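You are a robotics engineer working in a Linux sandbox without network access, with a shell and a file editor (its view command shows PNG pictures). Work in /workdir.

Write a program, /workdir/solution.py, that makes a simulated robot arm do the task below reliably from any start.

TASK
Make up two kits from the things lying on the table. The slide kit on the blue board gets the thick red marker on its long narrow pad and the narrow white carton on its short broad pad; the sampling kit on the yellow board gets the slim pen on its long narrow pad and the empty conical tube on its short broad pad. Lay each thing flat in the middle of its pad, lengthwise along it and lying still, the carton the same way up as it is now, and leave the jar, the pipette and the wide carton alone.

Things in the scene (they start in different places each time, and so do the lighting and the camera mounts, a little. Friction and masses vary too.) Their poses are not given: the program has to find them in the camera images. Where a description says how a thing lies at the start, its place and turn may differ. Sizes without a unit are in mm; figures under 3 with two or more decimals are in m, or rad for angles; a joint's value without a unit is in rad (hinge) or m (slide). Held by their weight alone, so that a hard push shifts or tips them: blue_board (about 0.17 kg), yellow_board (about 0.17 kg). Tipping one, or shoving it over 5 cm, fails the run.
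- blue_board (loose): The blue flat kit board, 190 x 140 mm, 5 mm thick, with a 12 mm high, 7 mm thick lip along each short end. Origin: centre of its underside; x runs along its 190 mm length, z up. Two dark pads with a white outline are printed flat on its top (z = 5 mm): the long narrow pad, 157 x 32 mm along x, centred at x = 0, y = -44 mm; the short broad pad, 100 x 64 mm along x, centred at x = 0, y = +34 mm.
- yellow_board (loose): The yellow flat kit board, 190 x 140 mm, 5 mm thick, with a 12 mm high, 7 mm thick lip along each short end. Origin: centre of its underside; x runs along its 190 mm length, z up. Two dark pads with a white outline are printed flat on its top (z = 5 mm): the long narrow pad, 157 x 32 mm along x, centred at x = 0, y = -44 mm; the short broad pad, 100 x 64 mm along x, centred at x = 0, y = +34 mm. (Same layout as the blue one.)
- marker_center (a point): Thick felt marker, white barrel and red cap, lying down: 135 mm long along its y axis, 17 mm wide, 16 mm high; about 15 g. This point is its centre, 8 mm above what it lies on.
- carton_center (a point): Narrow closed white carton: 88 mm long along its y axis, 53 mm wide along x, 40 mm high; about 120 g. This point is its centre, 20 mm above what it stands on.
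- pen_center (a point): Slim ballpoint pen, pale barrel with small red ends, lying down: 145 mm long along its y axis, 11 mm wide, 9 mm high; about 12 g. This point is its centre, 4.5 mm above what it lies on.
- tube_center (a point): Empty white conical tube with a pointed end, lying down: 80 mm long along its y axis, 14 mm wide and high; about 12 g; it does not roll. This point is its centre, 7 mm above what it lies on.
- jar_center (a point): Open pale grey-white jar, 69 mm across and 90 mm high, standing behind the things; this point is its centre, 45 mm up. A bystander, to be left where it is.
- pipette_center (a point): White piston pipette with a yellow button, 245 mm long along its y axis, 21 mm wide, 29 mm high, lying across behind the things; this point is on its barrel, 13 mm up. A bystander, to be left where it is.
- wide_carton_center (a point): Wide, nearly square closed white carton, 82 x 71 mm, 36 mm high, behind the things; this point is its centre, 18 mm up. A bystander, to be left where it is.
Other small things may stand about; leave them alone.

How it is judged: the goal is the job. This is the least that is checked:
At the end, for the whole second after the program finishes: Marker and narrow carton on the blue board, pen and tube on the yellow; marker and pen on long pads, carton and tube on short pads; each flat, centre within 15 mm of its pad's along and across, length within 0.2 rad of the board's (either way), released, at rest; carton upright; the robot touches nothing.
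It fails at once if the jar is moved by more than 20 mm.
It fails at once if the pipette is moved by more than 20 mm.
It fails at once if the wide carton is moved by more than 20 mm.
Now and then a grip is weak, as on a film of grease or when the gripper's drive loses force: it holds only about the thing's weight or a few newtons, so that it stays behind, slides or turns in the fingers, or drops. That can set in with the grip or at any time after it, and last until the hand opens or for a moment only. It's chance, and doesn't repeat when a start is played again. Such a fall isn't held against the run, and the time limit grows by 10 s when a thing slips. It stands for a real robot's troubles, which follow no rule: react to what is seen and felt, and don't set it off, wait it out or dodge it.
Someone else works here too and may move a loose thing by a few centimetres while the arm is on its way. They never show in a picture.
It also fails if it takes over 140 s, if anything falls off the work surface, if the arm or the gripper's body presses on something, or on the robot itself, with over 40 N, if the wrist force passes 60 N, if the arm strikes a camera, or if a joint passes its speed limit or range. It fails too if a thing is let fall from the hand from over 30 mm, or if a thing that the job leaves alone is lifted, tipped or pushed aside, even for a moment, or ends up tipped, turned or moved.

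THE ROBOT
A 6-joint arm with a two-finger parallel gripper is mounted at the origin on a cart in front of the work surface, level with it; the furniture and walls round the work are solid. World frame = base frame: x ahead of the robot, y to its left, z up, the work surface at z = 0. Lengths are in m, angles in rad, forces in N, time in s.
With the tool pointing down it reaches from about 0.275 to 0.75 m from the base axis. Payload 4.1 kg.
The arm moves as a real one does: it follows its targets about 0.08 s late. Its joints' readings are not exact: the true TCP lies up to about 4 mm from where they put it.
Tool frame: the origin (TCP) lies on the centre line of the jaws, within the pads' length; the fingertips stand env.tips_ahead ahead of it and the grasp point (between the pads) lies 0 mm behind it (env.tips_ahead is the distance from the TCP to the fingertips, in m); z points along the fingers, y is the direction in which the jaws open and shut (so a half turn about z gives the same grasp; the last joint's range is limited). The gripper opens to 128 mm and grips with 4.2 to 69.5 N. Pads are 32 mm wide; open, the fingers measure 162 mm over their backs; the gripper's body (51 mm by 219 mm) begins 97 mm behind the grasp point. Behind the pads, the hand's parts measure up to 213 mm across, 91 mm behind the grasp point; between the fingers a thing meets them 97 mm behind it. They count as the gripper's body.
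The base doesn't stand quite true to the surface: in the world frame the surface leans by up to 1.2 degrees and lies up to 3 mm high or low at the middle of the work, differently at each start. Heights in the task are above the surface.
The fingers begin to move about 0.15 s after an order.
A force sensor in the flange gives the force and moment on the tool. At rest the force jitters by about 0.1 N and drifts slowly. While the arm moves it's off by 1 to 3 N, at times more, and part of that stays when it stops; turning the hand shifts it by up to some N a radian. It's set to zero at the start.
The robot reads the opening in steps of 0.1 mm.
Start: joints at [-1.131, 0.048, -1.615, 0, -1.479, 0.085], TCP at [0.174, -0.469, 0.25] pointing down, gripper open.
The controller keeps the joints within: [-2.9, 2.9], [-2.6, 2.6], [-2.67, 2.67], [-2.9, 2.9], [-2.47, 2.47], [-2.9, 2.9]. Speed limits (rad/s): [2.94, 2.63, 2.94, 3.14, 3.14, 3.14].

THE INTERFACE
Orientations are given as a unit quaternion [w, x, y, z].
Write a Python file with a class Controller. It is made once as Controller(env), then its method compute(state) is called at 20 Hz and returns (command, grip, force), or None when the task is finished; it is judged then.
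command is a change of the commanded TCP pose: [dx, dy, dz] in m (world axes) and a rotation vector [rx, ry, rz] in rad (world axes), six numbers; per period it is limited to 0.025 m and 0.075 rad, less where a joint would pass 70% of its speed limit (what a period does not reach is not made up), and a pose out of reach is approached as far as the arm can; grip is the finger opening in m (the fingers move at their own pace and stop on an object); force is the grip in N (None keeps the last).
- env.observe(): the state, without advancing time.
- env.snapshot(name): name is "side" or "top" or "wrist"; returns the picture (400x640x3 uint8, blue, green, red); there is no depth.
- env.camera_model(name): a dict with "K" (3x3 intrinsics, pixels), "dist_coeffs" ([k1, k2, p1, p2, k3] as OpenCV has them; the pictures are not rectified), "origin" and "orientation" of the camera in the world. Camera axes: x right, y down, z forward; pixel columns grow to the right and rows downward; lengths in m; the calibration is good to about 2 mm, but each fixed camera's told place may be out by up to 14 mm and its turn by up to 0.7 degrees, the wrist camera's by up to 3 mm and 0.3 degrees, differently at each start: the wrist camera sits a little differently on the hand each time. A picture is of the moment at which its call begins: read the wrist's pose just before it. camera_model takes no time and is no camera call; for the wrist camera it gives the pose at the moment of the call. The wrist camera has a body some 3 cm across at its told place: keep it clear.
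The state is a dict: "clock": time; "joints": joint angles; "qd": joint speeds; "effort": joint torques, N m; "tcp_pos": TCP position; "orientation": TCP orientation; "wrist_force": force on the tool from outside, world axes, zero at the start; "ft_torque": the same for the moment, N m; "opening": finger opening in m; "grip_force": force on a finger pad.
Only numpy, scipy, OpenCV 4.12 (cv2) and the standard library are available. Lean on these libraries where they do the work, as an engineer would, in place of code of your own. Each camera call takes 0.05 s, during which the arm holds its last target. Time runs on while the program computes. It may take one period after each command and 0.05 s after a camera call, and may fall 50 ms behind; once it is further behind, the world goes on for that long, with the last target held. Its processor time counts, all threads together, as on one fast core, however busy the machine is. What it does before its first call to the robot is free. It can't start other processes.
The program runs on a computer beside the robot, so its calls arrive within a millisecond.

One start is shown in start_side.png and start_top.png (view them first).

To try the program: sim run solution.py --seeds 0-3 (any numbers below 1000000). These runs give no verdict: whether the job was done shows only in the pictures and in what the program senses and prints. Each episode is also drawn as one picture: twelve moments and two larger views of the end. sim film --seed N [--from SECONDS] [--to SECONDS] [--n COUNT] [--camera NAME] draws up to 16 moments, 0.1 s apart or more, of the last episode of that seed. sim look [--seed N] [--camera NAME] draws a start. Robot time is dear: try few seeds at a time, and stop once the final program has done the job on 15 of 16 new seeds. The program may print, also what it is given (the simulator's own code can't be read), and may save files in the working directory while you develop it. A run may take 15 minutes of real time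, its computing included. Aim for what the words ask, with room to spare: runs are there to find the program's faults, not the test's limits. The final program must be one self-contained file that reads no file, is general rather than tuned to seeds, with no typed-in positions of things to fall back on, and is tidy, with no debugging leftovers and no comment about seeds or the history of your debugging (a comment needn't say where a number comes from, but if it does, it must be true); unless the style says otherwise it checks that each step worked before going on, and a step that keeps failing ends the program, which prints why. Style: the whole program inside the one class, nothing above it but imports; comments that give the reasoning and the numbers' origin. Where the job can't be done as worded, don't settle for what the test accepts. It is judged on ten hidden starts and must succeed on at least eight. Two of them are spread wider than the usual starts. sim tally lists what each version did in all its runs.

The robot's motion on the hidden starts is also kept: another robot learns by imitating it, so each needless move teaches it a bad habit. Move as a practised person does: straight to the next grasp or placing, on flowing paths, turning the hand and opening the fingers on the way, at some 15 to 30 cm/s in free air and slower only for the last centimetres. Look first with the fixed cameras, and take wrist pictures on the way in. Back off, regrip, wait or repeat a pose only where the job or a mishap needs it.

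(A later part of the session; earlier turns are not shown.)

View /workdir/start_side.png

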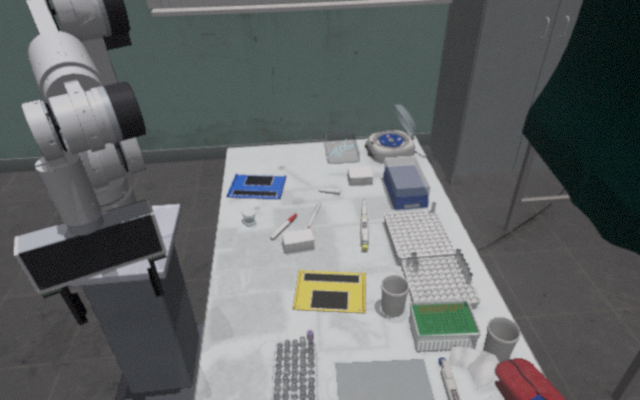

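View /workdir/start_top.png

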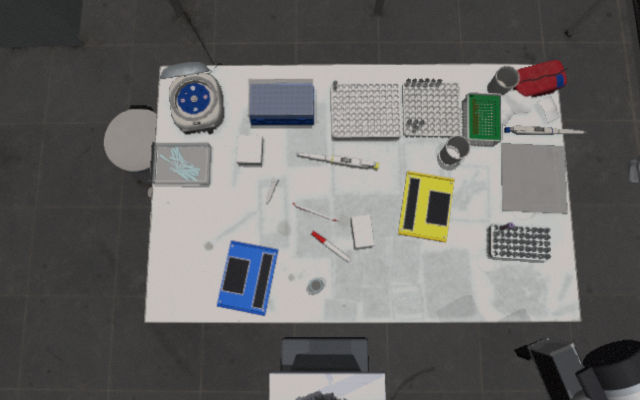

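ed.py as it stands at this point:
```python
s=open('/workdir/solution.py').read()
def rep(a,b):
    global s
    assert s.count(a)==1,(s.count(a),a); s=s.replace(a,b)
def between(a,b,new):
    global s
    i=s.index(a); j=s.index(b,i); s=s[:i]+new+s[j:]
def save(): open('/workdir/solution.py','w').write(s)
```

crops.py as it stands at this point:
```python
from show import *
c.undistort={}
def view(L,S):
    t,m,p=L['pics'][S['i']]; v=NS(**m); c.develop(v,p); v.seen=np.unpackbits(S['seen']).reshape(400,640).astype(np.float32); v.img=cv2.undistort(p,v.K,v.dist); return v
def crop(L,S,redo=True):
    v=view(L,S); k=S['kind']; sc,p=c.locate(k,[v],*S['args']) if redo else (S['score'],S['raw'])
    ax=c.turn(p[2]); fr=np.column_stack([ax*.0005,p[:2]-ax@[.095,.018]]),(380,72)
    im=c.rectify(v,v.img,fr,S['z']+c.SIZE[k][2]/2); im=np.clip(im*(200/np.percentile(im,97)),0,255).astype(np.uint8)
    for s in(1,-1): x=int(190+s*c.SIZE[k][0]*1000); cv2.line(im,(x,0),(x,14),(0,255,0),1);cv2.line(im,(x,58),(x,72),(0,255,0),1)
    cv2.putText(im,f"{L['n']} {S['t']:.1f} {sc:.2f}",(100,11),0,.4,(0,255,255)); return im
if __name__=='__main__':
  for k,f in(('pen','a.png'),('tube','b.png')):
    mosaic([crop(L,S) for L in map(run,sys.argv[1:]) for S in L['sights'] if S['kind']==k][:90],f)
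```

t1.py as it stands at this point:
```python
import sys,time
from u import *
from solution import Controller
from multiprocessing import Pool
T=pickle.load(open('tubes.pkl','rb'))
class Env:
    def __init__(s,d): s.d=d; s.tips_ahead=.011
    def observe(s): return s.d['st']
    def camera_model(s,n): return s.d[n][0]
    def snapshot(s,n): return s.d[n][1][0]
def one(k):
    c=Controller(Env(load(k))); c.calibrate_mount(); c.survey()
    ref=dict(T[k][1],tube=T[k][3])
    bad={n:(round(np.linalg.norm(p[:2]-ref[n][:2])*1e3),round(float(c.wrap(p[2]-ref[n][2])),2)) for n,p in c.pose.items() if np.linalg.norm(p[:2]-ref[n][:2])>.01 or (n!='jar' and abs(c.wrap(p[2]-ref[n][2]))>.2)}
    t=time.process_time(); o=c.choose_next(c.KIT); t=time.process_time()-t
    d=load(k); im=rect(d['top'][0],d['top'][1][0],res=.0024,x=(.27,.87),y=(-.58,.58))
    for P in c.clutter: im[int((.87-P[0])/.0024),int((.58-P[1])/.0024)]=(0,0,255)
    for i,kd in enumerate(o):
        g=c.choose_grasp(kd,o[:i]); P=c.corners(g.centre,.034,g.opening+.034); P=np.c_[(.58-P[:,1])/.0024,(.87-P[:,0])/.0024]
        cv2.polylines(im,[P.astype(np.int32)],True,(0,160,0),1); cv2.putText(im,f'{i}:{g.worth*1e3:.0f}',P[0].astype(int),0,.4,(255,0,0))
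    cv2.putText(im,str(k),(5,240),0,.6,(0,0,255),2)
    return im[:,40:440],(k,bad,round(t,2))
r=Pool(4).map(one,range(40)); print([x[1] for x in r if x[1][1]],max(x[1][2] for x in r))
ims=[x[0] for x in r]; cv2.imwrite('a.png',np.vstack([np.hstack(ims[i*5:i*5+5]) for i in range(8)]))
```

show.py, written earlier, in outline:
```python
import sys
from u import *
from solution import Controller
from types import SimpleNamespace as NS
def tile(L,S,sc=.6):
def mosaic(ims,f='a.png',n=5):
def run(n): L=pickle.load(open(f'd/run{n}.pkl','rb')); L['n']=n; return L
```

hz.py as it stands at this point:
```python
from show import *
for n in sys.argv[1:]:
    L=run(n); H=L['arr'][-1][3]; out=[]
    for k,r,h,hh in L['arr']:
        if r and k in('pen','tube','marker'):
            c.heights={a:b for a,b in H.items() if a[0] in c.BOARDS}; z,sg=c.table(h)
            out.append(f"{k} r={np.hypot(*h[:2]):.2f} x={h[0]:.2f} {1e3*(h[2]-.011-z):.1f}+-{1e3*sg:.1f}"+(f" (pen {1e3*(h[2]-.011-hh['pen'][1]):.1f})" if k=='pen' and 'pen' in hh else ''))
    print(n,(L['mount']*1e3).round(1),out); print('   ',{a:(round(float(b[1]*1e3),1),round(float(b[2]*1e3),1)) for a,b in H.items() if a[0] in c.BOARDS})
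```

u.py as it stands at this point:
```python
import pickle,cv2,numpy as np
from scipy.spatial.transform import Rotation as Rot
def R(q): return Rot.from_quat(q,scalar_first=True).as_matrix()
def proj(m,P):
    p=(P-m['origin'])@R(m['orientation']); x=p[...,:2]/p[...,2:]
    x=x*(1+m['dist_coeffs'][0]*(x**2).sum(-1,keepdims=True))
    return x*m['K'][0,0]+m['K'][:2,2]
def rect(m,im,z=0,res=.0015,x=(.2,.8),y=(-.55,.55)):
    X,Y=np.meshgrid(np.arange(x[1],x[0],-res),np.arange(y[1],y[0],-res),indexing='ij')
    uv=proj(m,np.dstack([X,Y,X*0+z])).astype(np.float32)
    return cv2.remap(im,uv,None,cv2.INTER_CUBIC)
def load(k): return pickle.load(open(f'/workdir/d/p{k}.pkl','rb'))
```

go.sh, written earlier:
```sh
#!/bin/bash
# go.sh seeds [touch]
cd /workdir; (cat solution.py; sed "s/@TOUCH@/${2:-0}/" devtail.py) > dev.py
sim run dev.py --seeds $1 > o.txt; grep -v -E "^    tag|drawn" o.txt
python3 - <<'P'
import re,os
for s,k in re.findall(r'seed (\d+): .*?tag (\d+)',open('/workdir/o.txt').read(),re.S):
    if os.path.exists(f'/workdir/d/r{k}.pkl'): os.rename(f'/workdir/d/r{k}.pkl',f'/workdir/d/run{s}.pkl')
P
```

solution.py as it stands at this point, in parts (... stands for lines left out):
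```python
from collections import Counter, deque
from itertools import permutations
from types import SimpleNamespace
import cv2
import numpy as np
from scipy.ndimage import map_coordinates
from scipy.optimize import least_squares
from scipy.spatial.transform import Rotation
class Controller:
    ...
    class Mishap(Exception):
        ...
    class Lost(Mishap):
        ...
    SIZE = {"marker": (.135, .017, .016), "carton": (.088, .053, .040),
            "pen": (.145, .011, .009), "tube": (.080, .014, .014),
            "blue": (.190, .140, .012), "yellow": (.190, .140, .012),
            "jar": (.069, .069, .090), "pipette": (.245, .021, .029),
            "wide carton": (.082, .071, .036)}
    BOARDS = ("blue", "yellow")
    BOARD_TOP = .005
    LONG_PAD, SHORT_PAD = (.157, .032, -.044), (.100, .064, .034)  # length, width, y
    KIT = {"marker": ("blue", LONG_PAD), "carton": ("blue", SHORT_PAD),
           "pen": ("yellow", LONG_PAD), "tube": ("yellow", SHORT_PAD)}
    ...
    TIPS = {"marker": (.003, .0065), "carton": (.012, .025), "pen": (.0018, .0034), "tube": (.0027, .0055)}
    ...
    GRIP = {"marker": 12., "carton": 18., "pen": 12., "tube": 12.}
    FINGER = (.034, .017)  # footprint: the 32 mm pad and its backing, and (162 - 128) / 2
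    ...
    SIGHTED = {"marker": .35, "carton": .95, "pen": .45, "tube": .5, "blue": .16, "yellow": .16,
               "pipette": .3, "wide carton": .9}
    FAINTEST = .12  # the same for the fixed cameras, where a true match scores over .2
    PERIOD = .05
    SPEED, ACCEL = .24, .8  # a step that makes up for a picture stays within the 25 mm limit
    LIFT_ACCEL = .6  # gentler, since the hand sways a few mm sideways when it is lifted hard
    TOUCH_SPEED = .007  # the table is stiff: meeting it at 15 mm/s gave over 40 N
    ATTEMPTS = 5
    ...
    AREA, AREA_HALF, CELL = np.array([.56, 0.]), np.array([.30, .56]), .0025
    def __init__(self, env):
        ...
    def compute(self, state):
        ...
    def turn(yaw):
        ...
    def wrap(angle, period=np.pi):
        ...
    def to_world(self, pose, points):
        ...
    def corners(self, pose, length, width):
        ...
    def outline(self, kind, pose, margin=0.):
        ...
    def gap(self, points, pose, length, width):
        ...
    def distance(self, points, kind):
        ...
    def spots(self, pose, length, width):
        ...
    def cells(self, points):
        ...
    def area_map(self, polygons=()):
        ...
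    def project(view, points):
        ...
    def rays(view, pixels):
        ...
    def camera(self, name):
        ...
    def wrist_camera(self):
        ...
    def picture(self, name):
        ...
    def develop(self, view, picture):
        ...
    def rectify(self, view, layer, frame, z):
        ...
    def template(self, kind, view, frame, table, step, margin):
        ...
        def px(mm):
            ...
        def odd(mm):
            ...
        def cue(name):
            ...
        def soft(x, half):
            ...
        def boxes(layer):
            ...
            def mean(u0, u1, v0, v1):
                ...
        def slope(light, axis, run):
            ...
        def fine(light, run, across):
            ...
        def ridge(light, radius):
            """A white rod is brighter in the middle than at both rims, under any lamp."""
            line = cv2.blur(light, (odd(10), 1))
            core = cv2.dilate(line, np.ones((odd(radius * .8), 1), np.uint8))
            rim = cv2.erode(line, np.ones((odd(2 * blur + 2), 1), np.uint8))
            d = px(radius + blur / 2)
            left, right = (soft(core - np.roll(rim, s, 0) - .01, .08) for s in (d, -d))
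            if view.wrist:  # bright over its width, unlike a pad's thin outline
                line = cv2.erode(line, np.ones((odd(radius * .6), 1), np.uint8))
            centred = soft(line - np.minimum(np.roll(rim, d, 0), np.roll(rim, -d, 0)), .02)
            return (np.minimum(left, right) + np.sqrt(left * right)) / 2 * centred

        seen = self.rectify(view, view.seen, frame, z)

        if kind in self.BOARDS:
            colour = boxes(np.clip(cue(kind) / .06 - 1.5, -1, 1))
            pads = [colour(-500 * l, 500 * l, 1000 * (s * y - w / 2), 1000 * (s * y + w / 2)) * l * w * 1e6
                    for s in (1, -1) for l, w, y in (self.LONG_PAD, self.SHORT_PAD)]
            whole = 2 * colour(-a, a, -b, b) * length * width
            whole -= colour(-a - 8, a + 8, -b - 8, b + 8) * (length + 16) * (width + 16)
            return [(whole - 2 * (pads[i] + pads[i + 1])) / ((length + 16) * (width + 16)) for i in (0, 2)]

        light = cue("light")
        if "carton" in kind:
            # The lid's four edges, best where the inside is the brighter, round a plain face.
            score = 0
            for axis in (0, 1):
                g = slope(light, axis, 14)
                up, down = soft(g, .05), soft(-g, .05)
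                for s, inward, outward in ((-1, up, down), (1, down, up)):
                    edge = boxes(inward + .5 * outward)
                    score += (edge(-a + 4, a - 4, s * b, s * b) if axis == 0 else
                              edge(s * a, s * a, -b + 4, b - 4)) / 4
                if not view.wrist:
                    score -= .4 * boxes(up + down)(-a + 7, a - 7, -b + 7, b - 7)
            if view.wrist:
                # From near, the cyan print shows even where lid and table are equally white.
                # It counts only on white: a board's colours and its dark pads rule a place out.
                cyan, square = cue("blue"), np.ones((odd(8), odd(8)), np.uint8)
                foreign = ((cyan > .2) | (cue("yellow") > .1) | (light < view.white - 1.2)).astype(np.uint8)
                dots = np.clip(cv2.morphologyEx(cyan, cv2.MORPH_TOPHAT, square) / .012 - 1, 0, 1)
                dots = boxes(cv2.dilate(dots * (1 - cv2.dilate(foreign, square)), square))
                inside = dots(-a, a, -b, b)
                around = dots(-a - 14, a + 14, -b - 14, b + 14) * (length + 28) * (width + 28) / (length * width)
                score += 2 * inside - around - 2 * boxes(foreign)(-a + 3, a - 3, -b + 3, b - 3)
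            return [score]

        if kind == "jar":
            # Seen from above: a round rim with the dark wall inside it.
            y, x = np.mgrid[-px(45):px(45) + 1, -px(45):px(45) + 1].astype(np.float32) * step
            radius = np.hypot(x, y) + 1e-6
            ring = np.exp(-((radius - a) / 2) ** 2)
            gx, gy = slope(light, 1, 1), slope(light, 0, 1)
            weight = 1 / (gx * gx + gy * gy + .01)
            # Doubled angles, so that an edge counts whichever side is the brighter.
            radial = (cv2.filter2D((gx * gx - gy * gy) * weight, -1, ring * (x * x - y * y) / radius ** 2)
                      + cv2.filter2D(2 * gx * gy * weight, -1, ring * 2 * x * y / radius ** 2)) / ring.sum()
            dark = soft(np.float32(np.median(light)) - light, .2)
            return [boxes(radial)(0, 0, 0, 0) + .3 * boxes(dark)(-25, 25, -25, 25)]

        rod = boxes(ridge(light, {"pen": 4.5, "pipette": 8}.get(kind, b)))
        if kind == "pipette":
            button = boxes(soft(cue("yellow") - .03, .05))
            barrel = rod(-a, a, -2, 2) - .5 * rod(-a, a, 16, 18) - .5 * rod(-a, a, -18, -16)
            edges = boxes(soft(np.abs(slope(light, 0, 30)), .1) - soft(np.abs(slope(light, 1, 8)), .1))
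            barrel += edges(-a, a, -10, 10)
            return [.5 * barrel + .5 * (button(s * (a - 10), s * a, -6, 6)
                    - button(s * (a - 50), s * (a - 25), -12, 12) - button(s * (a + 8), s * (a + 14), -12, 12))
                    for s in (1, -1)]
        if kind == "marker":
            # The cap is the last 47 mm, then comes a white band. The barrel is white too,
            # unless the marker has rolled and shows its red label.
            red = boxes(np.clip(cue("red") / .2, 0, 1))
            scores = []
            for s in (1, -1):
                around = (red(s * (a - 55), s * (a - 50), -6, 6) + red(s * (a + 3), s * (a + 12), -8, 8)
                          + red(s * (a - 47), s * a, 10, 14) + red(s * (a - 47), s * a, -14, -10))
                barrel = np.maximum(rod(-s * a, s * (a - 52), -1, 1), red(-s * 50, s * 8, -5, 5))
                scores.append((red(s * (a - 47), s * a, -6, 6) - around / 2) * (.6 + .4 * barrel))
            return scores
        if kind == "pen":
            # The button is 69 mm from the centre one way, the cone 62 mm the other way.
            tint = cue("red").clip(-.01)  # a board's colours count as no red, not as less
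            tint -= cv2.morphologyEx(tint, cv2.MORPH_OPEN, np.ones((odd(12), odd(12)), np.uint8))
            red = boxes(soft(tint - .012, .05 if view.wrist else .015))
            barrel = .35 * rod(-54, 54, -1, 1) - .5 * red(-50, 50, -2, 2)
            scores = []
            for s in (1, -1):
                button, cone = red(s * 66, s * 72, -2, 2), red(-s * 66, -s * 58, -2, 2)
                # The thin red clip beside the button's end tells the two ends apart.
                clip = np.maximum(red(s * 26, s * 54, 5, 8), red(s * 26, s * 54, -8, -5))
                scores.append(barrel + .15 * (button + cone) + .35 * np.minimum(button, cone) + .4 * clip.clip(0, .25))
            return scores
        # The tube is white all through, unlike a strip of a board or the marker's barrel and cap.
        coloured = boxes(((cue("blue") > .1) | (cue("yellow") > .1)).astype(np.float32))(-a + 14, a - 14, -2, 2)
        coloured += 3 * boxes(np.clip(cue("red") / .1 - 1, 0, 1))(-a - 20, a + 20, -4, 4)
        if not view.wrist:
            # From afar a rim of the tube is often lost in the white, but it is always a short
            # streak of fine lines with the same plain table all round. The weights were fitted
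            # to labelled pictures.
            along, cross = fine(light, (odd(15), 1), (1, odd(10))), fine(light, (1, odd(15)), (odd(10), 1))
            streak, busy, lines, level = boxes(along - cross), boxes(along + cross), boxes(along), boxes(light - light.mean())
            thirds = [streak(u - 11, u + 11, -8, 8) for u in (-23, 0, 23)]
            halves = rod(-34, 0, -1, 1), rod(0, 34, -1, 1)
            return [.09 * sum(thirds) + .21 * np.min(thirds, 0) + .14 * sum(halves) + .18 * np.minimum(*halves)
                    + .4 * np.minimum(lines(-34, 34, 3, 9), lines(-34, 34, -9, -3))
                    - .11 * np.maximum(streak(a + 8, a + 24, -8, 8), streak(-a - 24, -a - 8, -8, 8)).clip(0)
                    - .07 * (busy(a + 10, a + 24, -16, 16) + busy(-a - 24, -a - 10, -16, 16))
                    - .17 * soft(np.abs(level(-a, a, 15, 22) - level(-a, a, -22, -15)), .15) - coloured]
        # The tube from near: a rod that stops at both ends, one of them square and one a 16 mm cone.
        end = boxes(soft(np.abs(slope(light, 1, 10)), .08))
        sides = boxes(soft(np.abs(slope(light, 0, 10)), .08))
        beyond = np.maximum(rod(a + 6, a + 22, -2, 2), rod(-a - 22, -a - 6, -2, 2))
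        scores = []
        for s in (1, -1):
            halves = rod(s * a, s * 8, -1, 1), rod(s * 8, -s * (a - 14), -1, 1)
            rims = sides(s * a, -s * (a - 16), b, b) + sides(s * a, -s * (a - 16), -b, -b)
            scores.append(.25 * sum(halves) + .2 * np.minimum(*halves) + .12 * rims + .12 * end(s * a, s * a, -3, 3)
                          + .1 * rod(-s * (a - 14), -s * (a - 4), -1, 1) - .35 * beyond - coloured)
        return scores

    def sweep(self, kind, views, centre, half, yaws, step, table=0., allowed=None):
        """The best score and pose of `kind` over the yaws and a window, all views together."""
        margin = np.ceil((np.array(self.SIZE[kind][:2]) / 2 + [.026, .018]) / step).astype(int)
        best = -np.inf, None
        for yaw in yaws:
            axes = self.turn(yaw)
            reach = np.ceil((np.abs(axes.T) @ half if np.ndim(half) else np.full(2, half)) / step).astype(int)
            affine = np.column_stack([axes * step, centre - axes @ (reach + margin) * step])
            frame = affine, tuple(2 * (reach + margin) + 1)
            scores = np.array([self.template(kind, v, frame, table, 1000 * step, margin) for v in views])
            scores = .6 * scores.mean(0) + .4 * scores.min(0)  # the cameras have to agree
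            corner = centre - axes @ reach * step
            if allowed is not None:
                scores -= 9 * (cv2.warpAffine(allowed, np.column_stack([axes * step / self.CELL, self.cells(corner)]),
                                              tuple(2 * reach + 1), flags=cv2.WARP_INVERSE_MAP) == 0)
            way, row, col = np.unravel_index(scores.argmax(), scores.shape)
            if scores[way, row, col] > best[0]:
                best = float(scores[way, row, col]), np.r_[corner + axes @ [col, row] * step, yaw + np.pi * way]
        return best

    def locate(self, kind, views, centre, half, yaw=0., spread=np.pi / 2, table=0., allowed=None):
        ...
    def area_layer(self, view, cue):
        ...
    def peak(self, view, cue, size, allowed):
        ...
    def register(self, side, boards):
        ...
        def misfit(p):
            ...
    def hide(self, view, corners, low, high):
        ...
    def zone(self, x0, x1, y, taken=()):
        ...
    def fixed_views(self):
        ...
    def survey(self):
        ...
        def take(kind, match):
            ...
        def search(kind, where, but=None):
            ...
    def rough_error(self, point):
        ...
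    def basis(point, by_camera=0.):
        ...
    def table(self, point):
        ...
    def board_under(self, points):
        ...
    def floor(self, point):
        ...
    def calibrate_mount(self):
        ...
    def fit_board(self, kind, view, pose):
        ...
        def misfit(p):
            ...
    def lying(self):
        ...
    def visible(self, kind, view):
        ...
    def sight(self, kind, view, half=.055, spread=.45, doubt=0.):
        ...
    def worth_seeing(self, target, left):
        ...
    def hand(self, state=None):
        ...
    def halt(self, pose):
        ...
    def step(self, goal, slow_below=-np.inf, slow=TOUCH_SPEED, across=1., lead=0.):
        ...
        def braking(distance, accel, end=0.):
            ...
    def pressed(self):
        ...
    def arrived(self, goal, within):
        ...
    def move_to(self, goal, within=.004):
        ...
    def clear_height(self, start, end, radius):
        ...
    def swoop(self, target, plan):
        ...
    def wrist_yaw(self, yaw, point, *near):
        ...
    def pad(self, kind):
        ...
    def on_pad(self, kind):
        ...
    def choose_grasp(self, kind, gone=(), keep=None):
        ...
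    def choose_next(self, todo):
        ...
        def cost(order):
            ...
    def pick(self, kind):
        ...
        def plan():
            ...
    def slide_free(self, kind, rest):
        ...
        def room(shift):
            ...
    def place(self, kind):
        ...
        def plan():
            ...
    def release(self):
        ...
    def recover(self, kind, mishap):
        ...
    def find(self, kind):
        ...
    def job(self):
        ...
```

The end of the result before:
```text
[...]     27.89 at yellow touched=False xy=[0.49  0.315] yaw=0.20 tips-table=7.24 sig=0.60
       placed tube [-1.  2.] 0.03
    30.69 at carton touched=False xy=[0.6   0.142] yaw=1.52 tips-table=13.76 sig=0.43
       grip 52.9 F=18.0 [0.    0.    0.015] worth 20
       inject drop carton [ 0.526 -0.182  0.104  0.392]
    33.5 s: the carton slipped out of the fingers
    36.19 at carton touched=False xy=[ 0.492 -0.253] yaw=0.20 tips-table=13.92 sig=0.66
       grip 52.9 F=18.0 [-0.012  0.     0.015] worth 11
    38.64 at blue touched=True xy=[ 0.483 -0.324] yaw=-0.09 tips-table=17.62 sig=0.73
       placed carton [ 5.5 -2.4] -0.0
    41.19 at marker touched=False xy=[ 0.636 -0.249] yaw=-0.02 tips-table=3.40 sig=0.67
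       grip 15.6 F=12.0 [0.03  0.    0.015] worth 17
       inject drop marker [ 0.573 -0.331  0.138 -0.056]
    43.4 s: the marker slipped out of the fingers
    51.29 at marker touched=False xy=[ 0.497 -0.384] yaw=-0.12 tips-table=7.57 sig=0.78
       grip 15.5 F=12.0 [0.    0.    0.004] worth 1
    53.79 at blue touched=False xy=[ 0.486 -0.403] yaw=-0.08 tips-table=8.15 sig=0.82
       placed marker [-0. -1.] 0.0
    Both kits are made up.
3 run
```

```bash
cd /workdir; python3 - <<'E'
from ed import *
rep("coloured = boxes(((cue","coloured = 2 * boxes(((cue")
save()
E
cat > c4.py <<'E'
from crops import *
from multiprocessing import Pool
def f(n):
    L=run(n); rs=np.random.RandomState(0); neg=[];gl=[];pos=[]
    cl=L['clutter']; g=cl[np.linalg.norm(cl-[.385,.04],axis=1)<.06]
    poses={k:p.copy() for k,p in L['rough'].items()}
    for S in L['sights']:
        if S['ok']: poses[S['kind']]=S['pose']
        v=view(L,S)
        if S['kind']=='tube' and S['score']<.7: pos.append((round(S['score'],2),n,round(S['t'],1),round(S['hand'][2],2)))
        c.pose=poses
        for q,out in ((S['hand'][:2]+rs.randn(2)*.04,neg),)+(((g.mean(0),gl),) if len(g) else ()):
            px=c.project(v,np.r_[q,0.])
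            if not(40<px[0]<600 and 40<px[1]<300) or (out is neg and min(c.distance(q,k) for k in poses)<.05): continue
            out.append(c.locate('tube',[v],q,.015,rs.rand()*3 if out is gl else S['hand'][3],1.57 if out is gl else .3,S['z'])[0])
    return neg,gl,pos
r=Pool(4).map(f,'2 5 6 7 8 9 20 23 24 26 15'.split())
for i in (0,1): x=sum((a[i] for a in r),[]); print(len(x),np.percentile(x,[50,90,97,100]).round(2))
print(sorted(sum((a[2] for a in r),[])))
E
python3 c4.py; OMP_NUM_THREADS=1 OPENBLAS_NUM_THREADS=1 python3 t1.py; ./go.sh 22,32,38,25
```

```text
31 [0.17 0.27 0.36 0.59]
21 [0.29 0.35 0.36 0.36]
[(0.33, '15', 39.8, np.float64(0.09)), (0.38, '15', 14.9, np.float64(0.09)), (0.39, '24', 11.6, np.float64(0.09)), (0.51, '23', 6.9, np.float64(0.1)), (0.56, '6', 23.7, np.float64(0.09)), (0.58, '26', 21.5, np.float64(0.13)), (0.6, '5', 4.3, np.float64(0.13)), (0.61, '9', 15.8, np.float64(0.09)), (0.68, '6', 24.2, np.float64(0.09)), (0.7, '6', 24.5, np.float64(0.08))]
[(15, {'tube': (10, 0.43)}, 0.02), (18, {'tube': (10, -0.03)}, 0.03), (23, {'tube': (11, -0.11)}, 0.06)] 0.07
seed 22: ran (41.07 s, 1.72 s of it while the program computed)
  peaks (forces smoothed over 0.04 s; joint_speed as a share of its limit): {'wrist_N': 16.81, 'joint_speed': 0.54}
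  printed:
    5.17 at carton touched=False xy=[0.429 0.001] yaw=0.13 tips-table=13.59 sig=3.37
       grip 87.8 F=18.0 [0.    1.571 0.015] worth 15
    6.0 s: the carton slipped out of the fingers
    7.67 at carton touched=False xy=[ 0.427 -0.002] yaw=0.16 tips-table=13.82 sig=3.38
       grip 87.8 F=18.0 [0.    1.571 0.015] worth 15
    8.5 s: the carton slipped out of the fingers
    10.17 at carton touched=False xy=[ 0.425 -0.006] yaw=0.19 tips-table=13.64 sig=3.39
       grip 87.8 F=18.0 [0.    1.571 0.015] worth 15
    14.4 s: the wrist camera does not find the blue
       grip 87.8 F=18.0 [0.    1.571 0.015] worth 15
    17.12 at blue touched=True xy=[ 0.495 -0.232] yaw=1.66 tips-table=17.35 sig=2.43
       placed carton [ 1.4 -0.7] -0.0
    20.27 at tube touched=False xy=[ 0.539 -0.062] yaw=1.28 tips-table=1.08 sig=2.27
       grip 13.4 F=16.1 [0.    0.    0.015] worth 20
    24.17 at yellow touched=False xy=[0.515 0.349] yaw=0.20 tips-table=6.44 sig=0.92
       placed tube [-0.  2.] -0.03
    27.47 at marker touched=False xy=[0.524 0.06 ] yaw=0.99 tips-table=3.54 sig=1.26
       grip 15.5 F=12.0 [0.    0.    0.015] worth 20
    31.12 at blue touched=True xy=[ 0.499 -0.311] yaw=0.09 tips-table=9.58 sig=2.38
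       placed marker [ 0.6 -2.6] 0.0
    34.52 at pen touched=True xy=[ 0.613 -0.059] yaw=-1.14 tips-table=0.63 sig=1.66
       grip 9.4 F=12.0 [0.    0.    0.015] worth 20
    38.72 at yellow touched=False xy=[0.5   0.426] yaw=0.20 tips-table=7.34 sig=0.78
       placed pen [-1.  3.] 0.0
    Both kits are made up.
seed 32: ran (32.74 s, 1.64 s of it while the program computed)
  peaks (forces smoothed over 0.04 s; joint_speed as a share of its limit): {'wrist_N': 24.83, 'joint_speed': 0.49}
  printed:
    5.09 at carton touched=False xy=[ 0.442 -0.037] yaw=0.57 tips-table=13.57 sig=3.33
       grip 52.9 F=18.0 [0.    0.    0.015] worth 20
    8.04 at blue touched=True xy=[ 0.475 -0.249] yaw=-0.12 tips-table=17.93 sig=1.76
       placed carton [-1.5 -0.2] 0.0
    11.49 at tube touched=True xy=[ 0.66 -0.25] yaw=-1.55 tips-table=5.80 sig=2.25
       grip 13.4 F=12.0 [0.    0.    0.006] worth 10
    15.99 at yellow touched=True xy=[0.409 0.169] yaw=0.09 tips-table=7.90 sig=0.91
       placed tube [-1.7 -0.1] -0.0
    19.24 at pen touched=False xy=[0.599 0.027] yaw=-1.09 tips-table=2.36 sig=0.64
       grip 9.0 F=11.8 [0.    0.    0.015] worth 20
    22.69 at yellow touched=False xy=[0.401 0.247] yaw=0.09 tips-table=7.84 sig=0.90
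       placed pen [-0.  2.] -0.017
    25.79 at marker touched=False xy=[0.624 0.23 ] yaw=0.16 tips-table=3.62 sig=1.32
       grip 15.5 F=12.0 [0.    0.    0.015] worth 20
    30.44 at blue touched=False xy=[ 0.465 -0.326] yaw=-0.12 tips-table=9.04 sig=1.11
       placed marker [-0.  2.] 0.018
    Both kits are made up.
seed 38: ran (31.09 s, 1.64 s of it while the program computed)
  peaks (forces smoothed over 0.04 s; joint_speed as a share of its limit): {'wrist_N': 17.5, 'joint_speed': 0.47}; upsets: ['marker was moved 34 mm at 3.8 s']
  printed:
    5.04 at carton touched=False xy=[ 0.5   -0.071] yaw=0.86 tips-table=13.89 sig=1.82
       grip 52.9 F=18.0 [0.    0.    0.015] worth 20
    8.74 at blue touched=True xy=[0.413 0.271] yaw=0.07 tips-table=15.33 sig=1.07
       placed carton [ 1.5 -2.1] 0.0
    12.34 at marker touched=False xy=[ 0.647 -0.006] yaw=1.02 tips-table=3.61 sig=1.44
       grip 15.4 F=12.0 [0.    0.    0.015] worth 20
    15.84 at blue touched=False xy=[0.418 0.193] yaw=0.07 tips-table=9.17 sig=0.99
       placed marker [ 1. -1.] -0.018
    18.39 at tube touched=False xy=[0.437 0.117] yaw=-0.13 tips-table=3.34 sig=0.95
       grip 13.4 F=12.0 [0.   0.   0.01] worth 14
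    22.69 at yellow touched=True xy=[ 0.52  -0.354] yaw=-0.01 tips-table=7.83 sig=0.84
       placed tube [-0.3  1.4] 0.0
    25.69 at pen touched=False xy=[ 0.656 -0.169] yaw=-0.33 tips-table=1.49 sig=1.08
       grip 9.3 F=12.0 [0.    0.    0.015] worth 20
    28.79 at yellow touched=False xy=[ 0.52  -0.276] yaw=-0.01 tips-table=6.81 sig=0.72
       placed pen [-1.  2.] -0.017
    Both kits are made up.
seed 25: ran (31.33 s, 1.63 s of it while the program computed)
  peaks (forces smoothed over 0.04 s; joint_speed as a share of its limit): {'wrist_N': 19.06, 'joint_speed': 0.54}
  printed:
    5.68 at carton touched=False xy=[0.59  0.049] yaw=-0.76 tips-table=13.97 sig=3.10
       grip 52.9 F=18.0 [0.    0.    0.015] worth 20
    8.78 at blue touched=True xy=[0.554 0.26 ] yaw=-0.08 tips-table=15.43 sig=1.75
       placed carton [ 1.5 -1.6] -0.0
    12.03 at pen touched=True xy=[0.43  0.065] yaw=-0.03 tips-table=3.01 sig=2.18
       grip 9.3 F=12.0 [0.    0.    0.015] worth 20
    15.73 at yellow touched=False xy=[ 0.537 -0.29 ] yaw=0.17 tips-table=7.17 sig=0.70
       placed pen [-2.  2.] -0.017
    18.43 at marker touched=False xy=[ 0.48  -0.209] yaw=0.10 tips-table=3.57 sig=0.52
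       grip 15.5 F=12.0 [0.    0.    0.015] worth 20
    22.18 at blue touched=False xy=[0.547 0.183] yaw=-0.09 tips-table=8.99 sig=0.90
       placed marker [4. 1.] 0.0
    25.38 at tube touched=False xy=[ 0.66  -0.056] yaw=1.00 tips-table=3.33 sig=1.05
       grip 13.4 F=12.0 [0.    0.    0.015] worth 20
    29.03 at yellow touched=False xy=[ 0.551 -0.367] yaw=0.17 tips-table=8.54 sig=0.77
       placed tube [-1. -0.] 0.0
    Both kits are made up.
4 run
```

```bash
cd /workdir; python3 - <<'E'
from show import *
L=run(22); A=[tile(L,S) for S in L['sights'] if S['t']<17.5 and S['kind'] in('carton','blue')]; plot(L,4,18)
for n in (15,24,32,22): L=run(n); A+=[tile(L,S) for S in L['sights'] if S['kind']=='tube' and S['t']<41.8][:4]
mosaic(A[:40])
E
python3 hz.py 32 25 22
```

View /workdir/a.png

View /workdir/b.png

```text
32 [0.4 0.  1.2] ['tube r=0.71 x=0.66 2.7+-2.0']
    {('blue', 0): (0.7, 2.0), ('blue', 1): (-10.7, 9.6), ('blue', 2): (-5.5, 10.4), ('yellow', 0): (5.2, 0.7), ('yellow', 1): (9.8, 7.0), ('yellow', 2): (-18.2, 9.6)}
25 [ 1.9 -1.  -0.2] ['pen r=0.43 x=0.43 0.0+-1.5']
    {('blue', 0): (2.6, 1.7), ('blue', 1): (-2.0, 14.9), ('blue', 2): (-2.7, 22.0), ('yellow', 0): (6.9, 0.6), ('yellow', 1): (-11.3, 6.3), ('yellow', 2): (-0.5, 7.0)}
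22 [-0.6 -0.7 -1.6] ['pen r=0.62 x=0.61 0.6+-1.7']
    {('blue', 0): (3.4, 3.2), ('blue', 1): (-4.9, 23.2), ('blue', 2): (0.8, 23.9), ('yellow', 0): (0.9, 0.6), ('yellow', 1): (-6.9, 6.2), ('yellow', 2): (-2.1, 6.9)}
```

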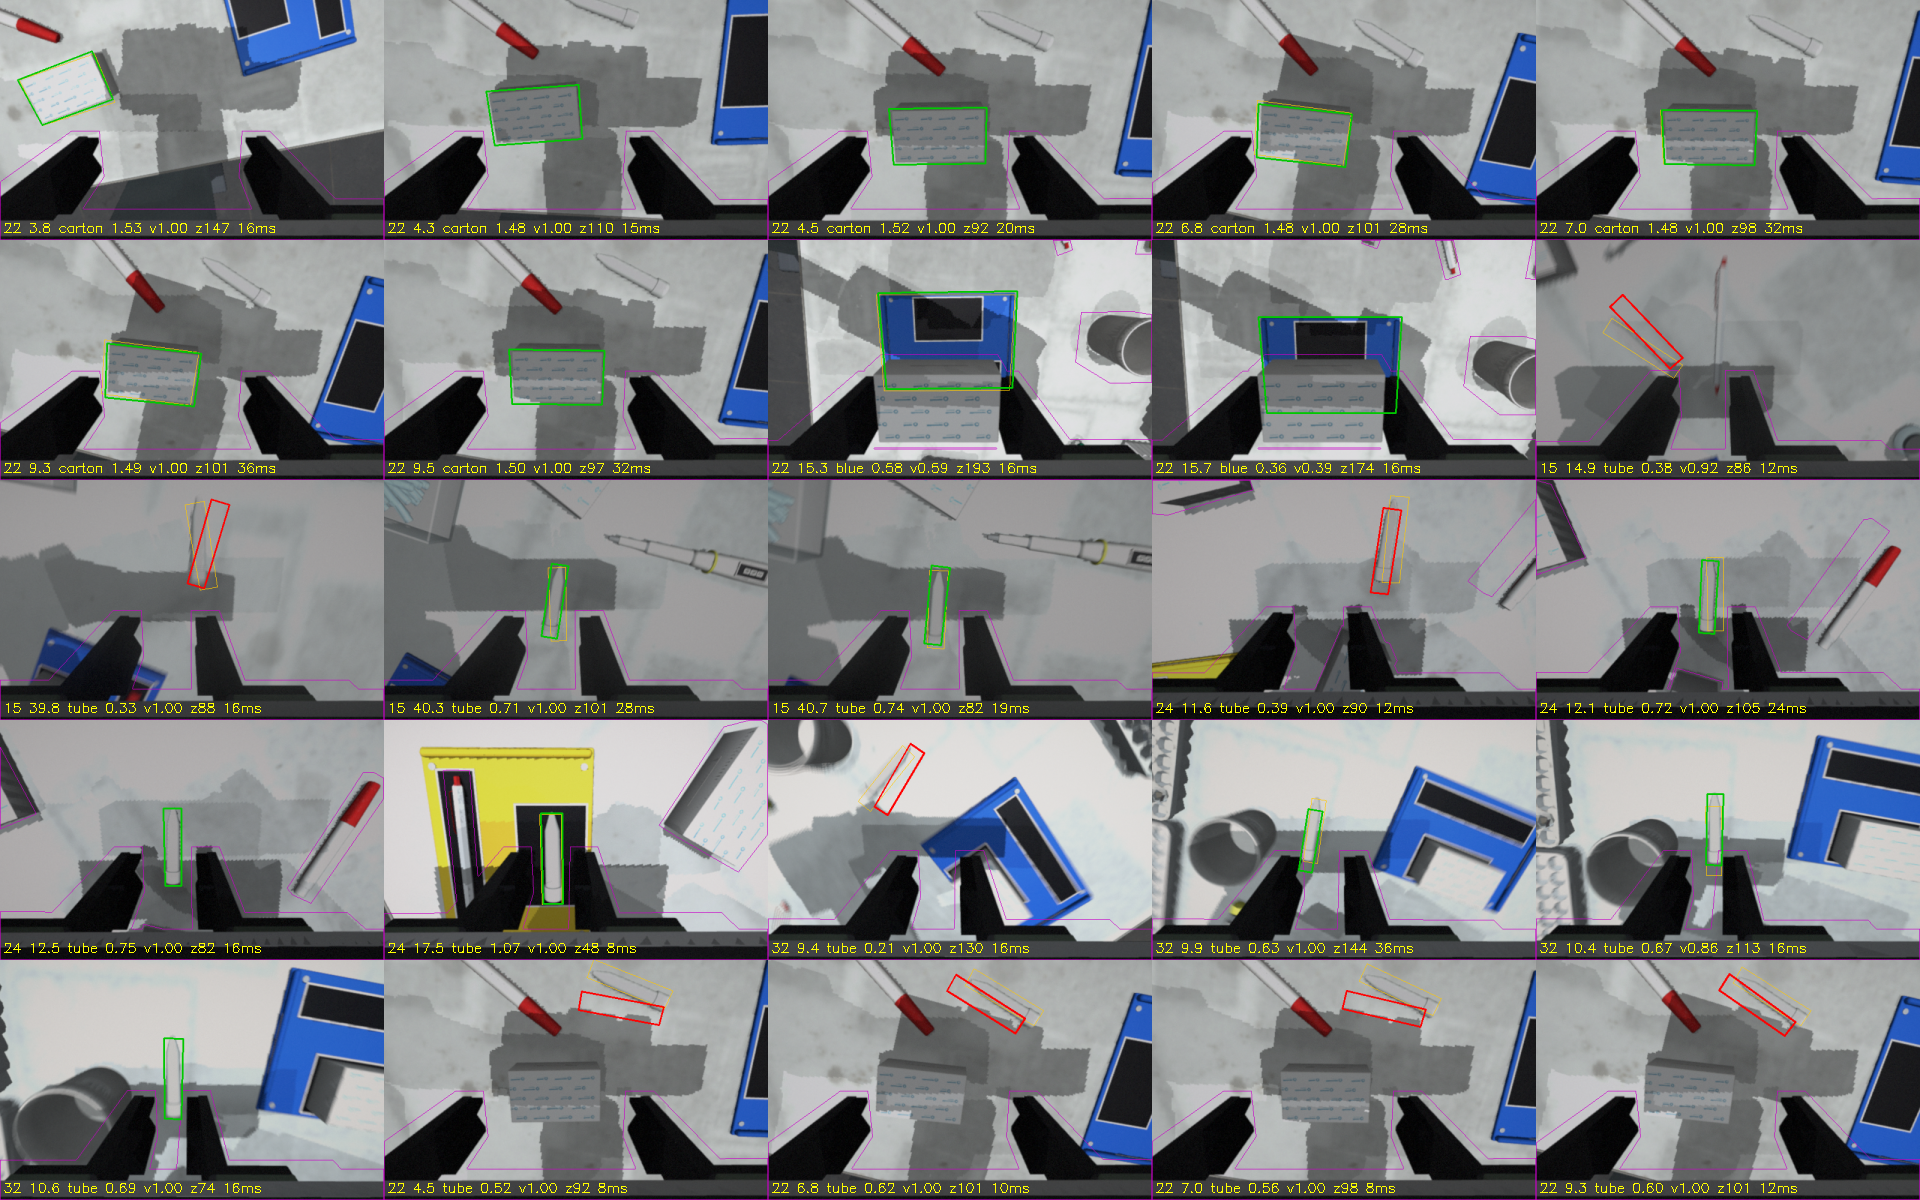

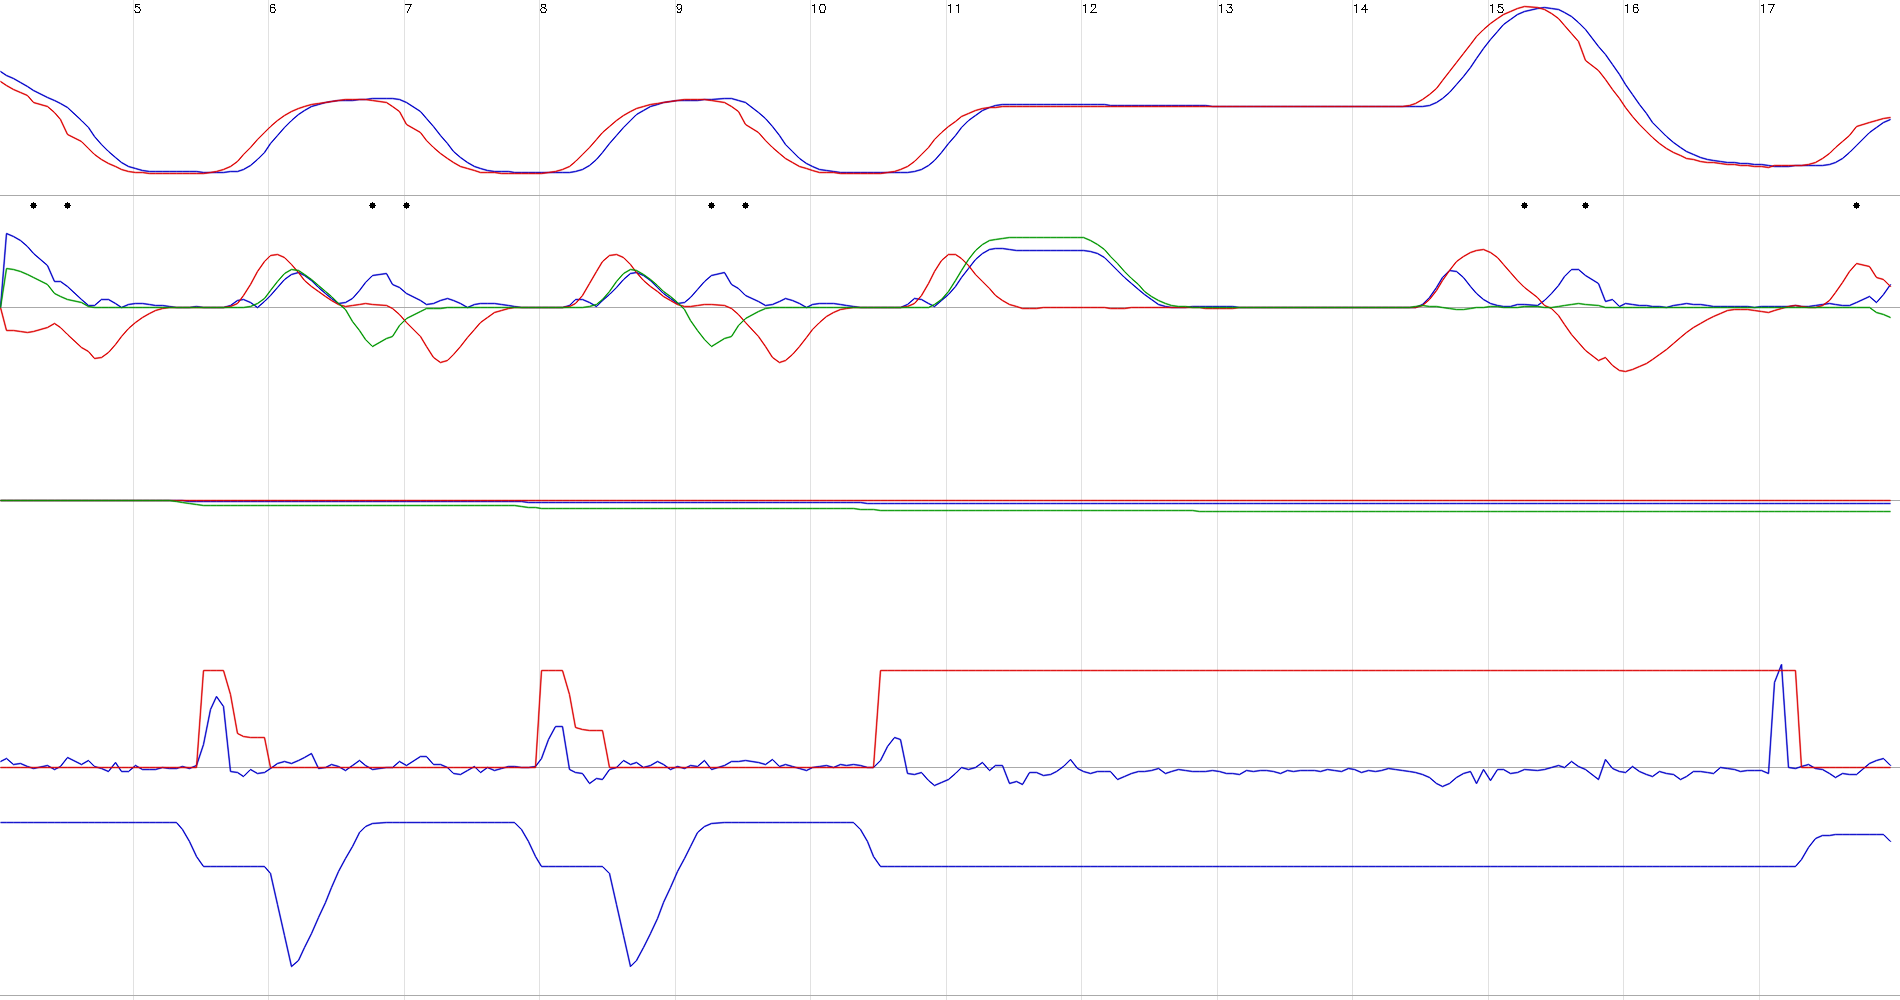

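```bash
cd /workdir; cat > c5.py <<'E'
import re,glob,types
from u import *
from multiprocessing import Pool
from scipy.optimize import minimize
from scipy.special import logsumexp
from types import SimpleNamespace as NS
cv2.setNumThreads(1)
s=open('solution.py').read()
a=s.index('        # The tube from near'); b=s.index('    def sweep(')
s=s[:a]+'''        end = boxes(soft(np.abs(slope(light, 1, 8)) - .01, .06))
        edge = boxes(cv2.dilate(soft(np.abs(slope(light, 0, 8)) - .01, .06), np.ones((odd(1.5), 1), np.uint8)))
        line = cv2.blur(light, (odd(8), 1))
        dark = boxes(soft(cv2.morphologyEx(line, cv2.MORPH_BLACKHAT, np.ones((odd(8), 1), np.uint8)) - .01, .05))
        level = boxes(light - light.mean())
        out=[]
        for s in (1, -1):
            halves = rod(s * a, s * 8, -1, 1), rod(s * 8, -s * 26, -1, 1)
            rims = [edge(s * u0, s * u1, v, v) for u0, u1 in ((38, 8), (8, -22)) for v in (7, -7)]
            dk = [dark(s * 38, -s * 22, v - 1, v + 1) for v in (7, -7)]
            cone = [edge(-s * 28, -s * 32, 5 * t, 5 * t) + edge(-s * 34, -s * 38, 3 * t, 3 * t) for t in (1, -1)]
            out.append([sum(halves), np.minimum(*halves), rod(-s * 26, -s * 36, -1, 1),
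                np.maximum(rod(a + 6, a + 22, -2, 2), rod(-a - 22, -a - 6, -2, 2)),
                sum(rims), np.min(rims, 0), sum(dk), np.minimum(*dk), sum(cone), np.minimum(*cone),
                end(s * a, s * a, -4, 4), end(s * 24, s * 28, -4, 4), end(s * 20, -s * 20, -3, 3),
                edge(-a, a, 13, 15) + edge(-a, a, -15, -13), edge(s * 46, s * 58, -9, 9), edge(-s * 46, -s * 58, -9, 9),
                edge(-s * 36, -s * 44, 8, 10) + edge(-s * 36, -s * 44, -10, -8),
                edge(-30, 30, 0, 0), dark(-30, 30, -3, 3),
                soft(np.abs(level(-a, a, 12, 16) - level(-a, a, -16, -12)), .15),
                soft(np.maximum(level(-a, a, 12, 16), level(-a, a, -16, -12)) - level(-30, 36, -3, 3), .1), coloured])
        RAW.append(np.array(out)); return [out[0][0]]

'''+s[b:]+'RAW=[]\n'
M=types.ModuleType('m'); exec(s,M.__dict__)
c=M.Controller.__new__(M.Controller); c.undistort={}
def one(f):
    L=pickle.load(open(f,'rb')); rs=np.random.RandomState(1); D=[]
    tp=[a for a in L['arr'] if a[0]=='tube']
    if not tp: return D
    T=np.array(L['tr']); tg=T[np.argmin(np.linalg.norm(T[:,1:5]-tp[0][2],axis=1)),0]
    S=[x for x in L['sights'] if x['kind']=='tube' and x['ok']]
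    truth=[x for x in S if x['t']<tg][-1]
    if truth['score']<.62: return D
    seen={x['i']:x['seen'] for x in L['sights'] if x['kind'] not in('blue','yellow')}
    seen={**{x['i']:x['seen'] for x in L['sights']},**seen}
    items=[(i,truth) for i in seen if L['pics'][i][0]<tg]+[(x['i'],x) for x in S if x['t']>tg and x['score']>.95][:2]
    for i,tr in items:
        v=NS(**L['pics'][i][1]); c.develop(v,L['pics'][i][2]); v.seen=np.unpackbits(seen[i]).reshape(400,640).astype(np.float32)
        p=tr['pose']; px=c.project(v,np.c_[c.spots(p,.08,.014),np.full(36,tr['z']+.007)]) if len(c.spots(p,.08,.014))==36 else None
        from scipy.ndimage import map_coordinates
        if map_coordinates(v.seen,px.T[::-1],order=0).mean()<.85: continue
        pos=[];neg=[];st=.002
        for yaw in p[2]+np.arange(-10,11)*.15+rs.uniform(-.07,.07):
            M.RAW.clear(); c.sweep('tube',[v],p[:2]+.0007,.055,[yaw],st,tr['z']); F=M.RAW[0]; r,cl=F.shape[2:]
            U=np.dstack(np.meshgrid(np.arange(cl)-cl//2,np.arange(r)-r//2))*st@c.turn(yaw).T+.0007
            d=np.abs(U@c.turn(p[2])); da=abs(yaw-p[2])
            for w in (0,1):
                if da<.09: pos.append(F[w][:,(d[...,0]<.005)&(d[...,1]<.004)].T)
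                m=((d[...,0]>.009)|(d[...,1]>.006)|(da>.2))&(F[w][0]+F[w][4]/2>.6)
                neg.append(F[w][:,m].T)
        neg=np.vstack(neg); k=np.argsort(-(neg[:,0]+neg[:,4]/2+2*neg[:,5]+neg[:,7]+neg[:,9]-neg[:,21]*3+rs.rand(len(neg))))[:5000]
        D.append((np.vstack(pos),neg[k],f[5:-4],round(L['pics'][i][0],1)))
    return D
fs=sorted(glob.glob('d/run*.pkl')); D=sum(Pool(4).map(one,fs),[]); print(len(D)); pickle.dump(D,open('near.pkl','wb'))
E
cat > c6.py <<'E'
import pickle,sys,numpy as np
from scipy.optimize import minimize
from scipy.special import logsumexp
np.set_printoptions(suppress=True,linewidth=170)
D=pickle.load(open('near.pkl','rb'))
def fit(D,cols,l1):
    A=np.eye(22)[:,cols]
    def L(x):
        w,th=x[:-1],x[-1]; l=.01*(w**2).sum()+l1*np.sqrt(w*w+1e-3).sum();g=.02*w+l1*w/np.sqrt(w*w+1e-3);gt=0; W=(A@w).astype(np.float32)
        for P,N,*_ in D:
            sp=P@W; sn=N@W; a=logsumexp(sp);b=logsumexp(sn); ga=A.T@(np.exp(sp-a)@P); gb=A.T@(np.exp(sn-b)@N)
            l+=np.logaddexp(0,th-a)+np.logaddexp(0,b-th); u=1/(1+np.exp(a-th)); v=1/(1+np.exp(th-b)); g=g-u*ga+v*gb; gt+=u-v
        return l,np.r_[g,gt]
    x=minimize(L,np.zeros(len(cols)+1),jac=True,method='L-BFGS-B',options=dict(maxiter=120)).x; return A@x[:-1],x[-1]
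def ev(D,w): return np.array([((d[0]@w).max(),(d[1]@w).max()) for d in D])
old=np.zeros(22); old[[0,1,2,3,4,10,21]]=.25,.2,.1,-.35,.06,.12,-1; r=ev(D,old); print('old wrong',(r[:,0]<r[:,1]).sum(),np.percentile(r[:,0],[0,5,50]),np.percentile(r[:,1],[50,95,100]))
for cols in eval(sys.argv[1]):
    w,th=fit(D,cols,.15); print(w.round(1),th); r=ev(D,w); print(np.percentile(r[:,0],[0,2,5,50]).round(1),np.percentile(r[:,1],[50,95,98,100]).round(1))
    cv=[]
    for f in range(3):
        w2,t2=fit([d for d in D if int(d[2])%3!=f],cols,.15); T=[d for d in D if int(d[2])%3==f]; cv+=[(round(float(a-b),1),round(float(a-t2),1),round(float(b-t2),1),*d[2:]) for (a,b),d in zip(ev(T,w2),T)]
    print(sorted(cv)[:6],sum(x[1]<0 for x in cv),sum(x[2]>0 for x in cv))
E
export OMP_NUM_THREADS=1 OPENBLAS_NUM_THREADS=1; python3 c5.py && python3 c6.py "[list(range(22))]"
```

```text
157
old wrong 14 [0.17108948 0.46519805 0.81523193] [0.71377815 0.94687694 0.98947285]
[  0.7   4.1   0.6 -11.3   0.7  -0.    5.1  -0.    3.7  -3.7   5.3   1.  -21.3  -3.5  -0.6  -9.6  -0.1  -1.4  -0.    0.9   0.1  -0. ] 13.60713322841946
[ 6.6  9.7 11.6 15.4] [ 9.7 12.2 14.8 17.5]
[(-4.0, -2.0, 2.0, '0', 21.8), (-3.2, -6.3, -3.1, '32', 9.4), (-3.0, -1.6, 1.4, '1', 10.3), (-2.6, -5.8, -3.2, '15', 14.9), (-2.0, -6.4, -4.4, '23', 6.9), (-0.9, -5.1, -4.1, '3', 17.1)] 37 4
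```

```bash
cd /workdir; python3 - <<'E'
s=open('c5.py').read()
s=s.replace("pos=[];neg=[];st=.002","""pos=[];neg=[];st=.002
        c.pose={k:[x['pose'] for x in L['sights'] if x['kind']==k and x['ok'] and x['i']<=i+3][-1:] or [L['rough'][k]+np.r_[(truth['pose']-L['rough']['tube'])[:2],0]] for k in('pen','pipette','marker')}
        c.pose={k:q[0] for k,q in c.pose.items()}""")
s=s.replace("                neg.append(F[w][:,m].T)","""                m&=np.min([c.distance(U+p[:2],k) for k in c.pose],0)>.004
                far=(d[...,0]>.03)|(d[...,1]>.009)|(da>.4)
                neg.append(np.c_[F[w][:,m].T,far[m]].astype(np.float32))""")
open('c5.py','w').write(s)
s=open('c6.py').read()
s=s.replace("def fit(","D=[(d[0],d[1][:,:22].copy(),d[2],d[3],d[1][:,22]>0) for d in D]\ndef fit(")
s=s.replace("for P,N,*_ in D:","for P,N,_,_,far in D:")
s=s.replace("            l+=np.logaddexp(0,th-a)","            l+=np.logaddexp(0,b-a); g=g+(gb-ga)/(1+np.exp(a-b)); b=logsumexp(sn[far]); gb=A.T@(np.exp(np.minimum(sn-b,0))*far@N)\n            l+=np.logaddexp(0,th-a)")
s=s.replace("(d[1]@w).max()) for","(d[1]@w)[d[4]].max(),(d[1]@w).max()) for").replace("*d[2:]) for (a,b),d","round(float(a-c),1),*d[2:4]) for (a,b,c),d")
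open('c6.py','w').write(s)
E
export OMP_NUM_THREADS=1 OPENBLAS_NUM_THREADS=1; python3 c5.py && python3 c6.py "[list(range(22))]"
```

```text
157
old wrong 8 [0.17108948 0.46519805 0.81403371] [0.49725888 0.60902381 0.72231675]
[ -0.    6.5   5.7  -9.1   2.    1.3   6.8  -0.    1.4  -3.9   3.3  -3.1 -23.1  -6.4  -4.9  -3.4   1.2   2.3   0.   -0.1  -1.9  -2.8] 11.586991937434021
[ 6.8  9.1 11.5 15.8] [ 4.4  8.3  9.7 11.1]
[(-1.5, -6.1, -4.6, -1.5, '23', 6.9), (-0.6, -0.9, -0.4, -0.6, '4', 14.1), (-0.4, -4.0, -3.6, -0.4, '15', 14.9), (0.9, 0.4, -0.5, 0.9, '4', 23.2), (1.9, -4.9, -6.9, -2.2, '32', 9.4), (2.0, 0.9, -1.1, 1.9, '22', 7.0)] 11 3
```

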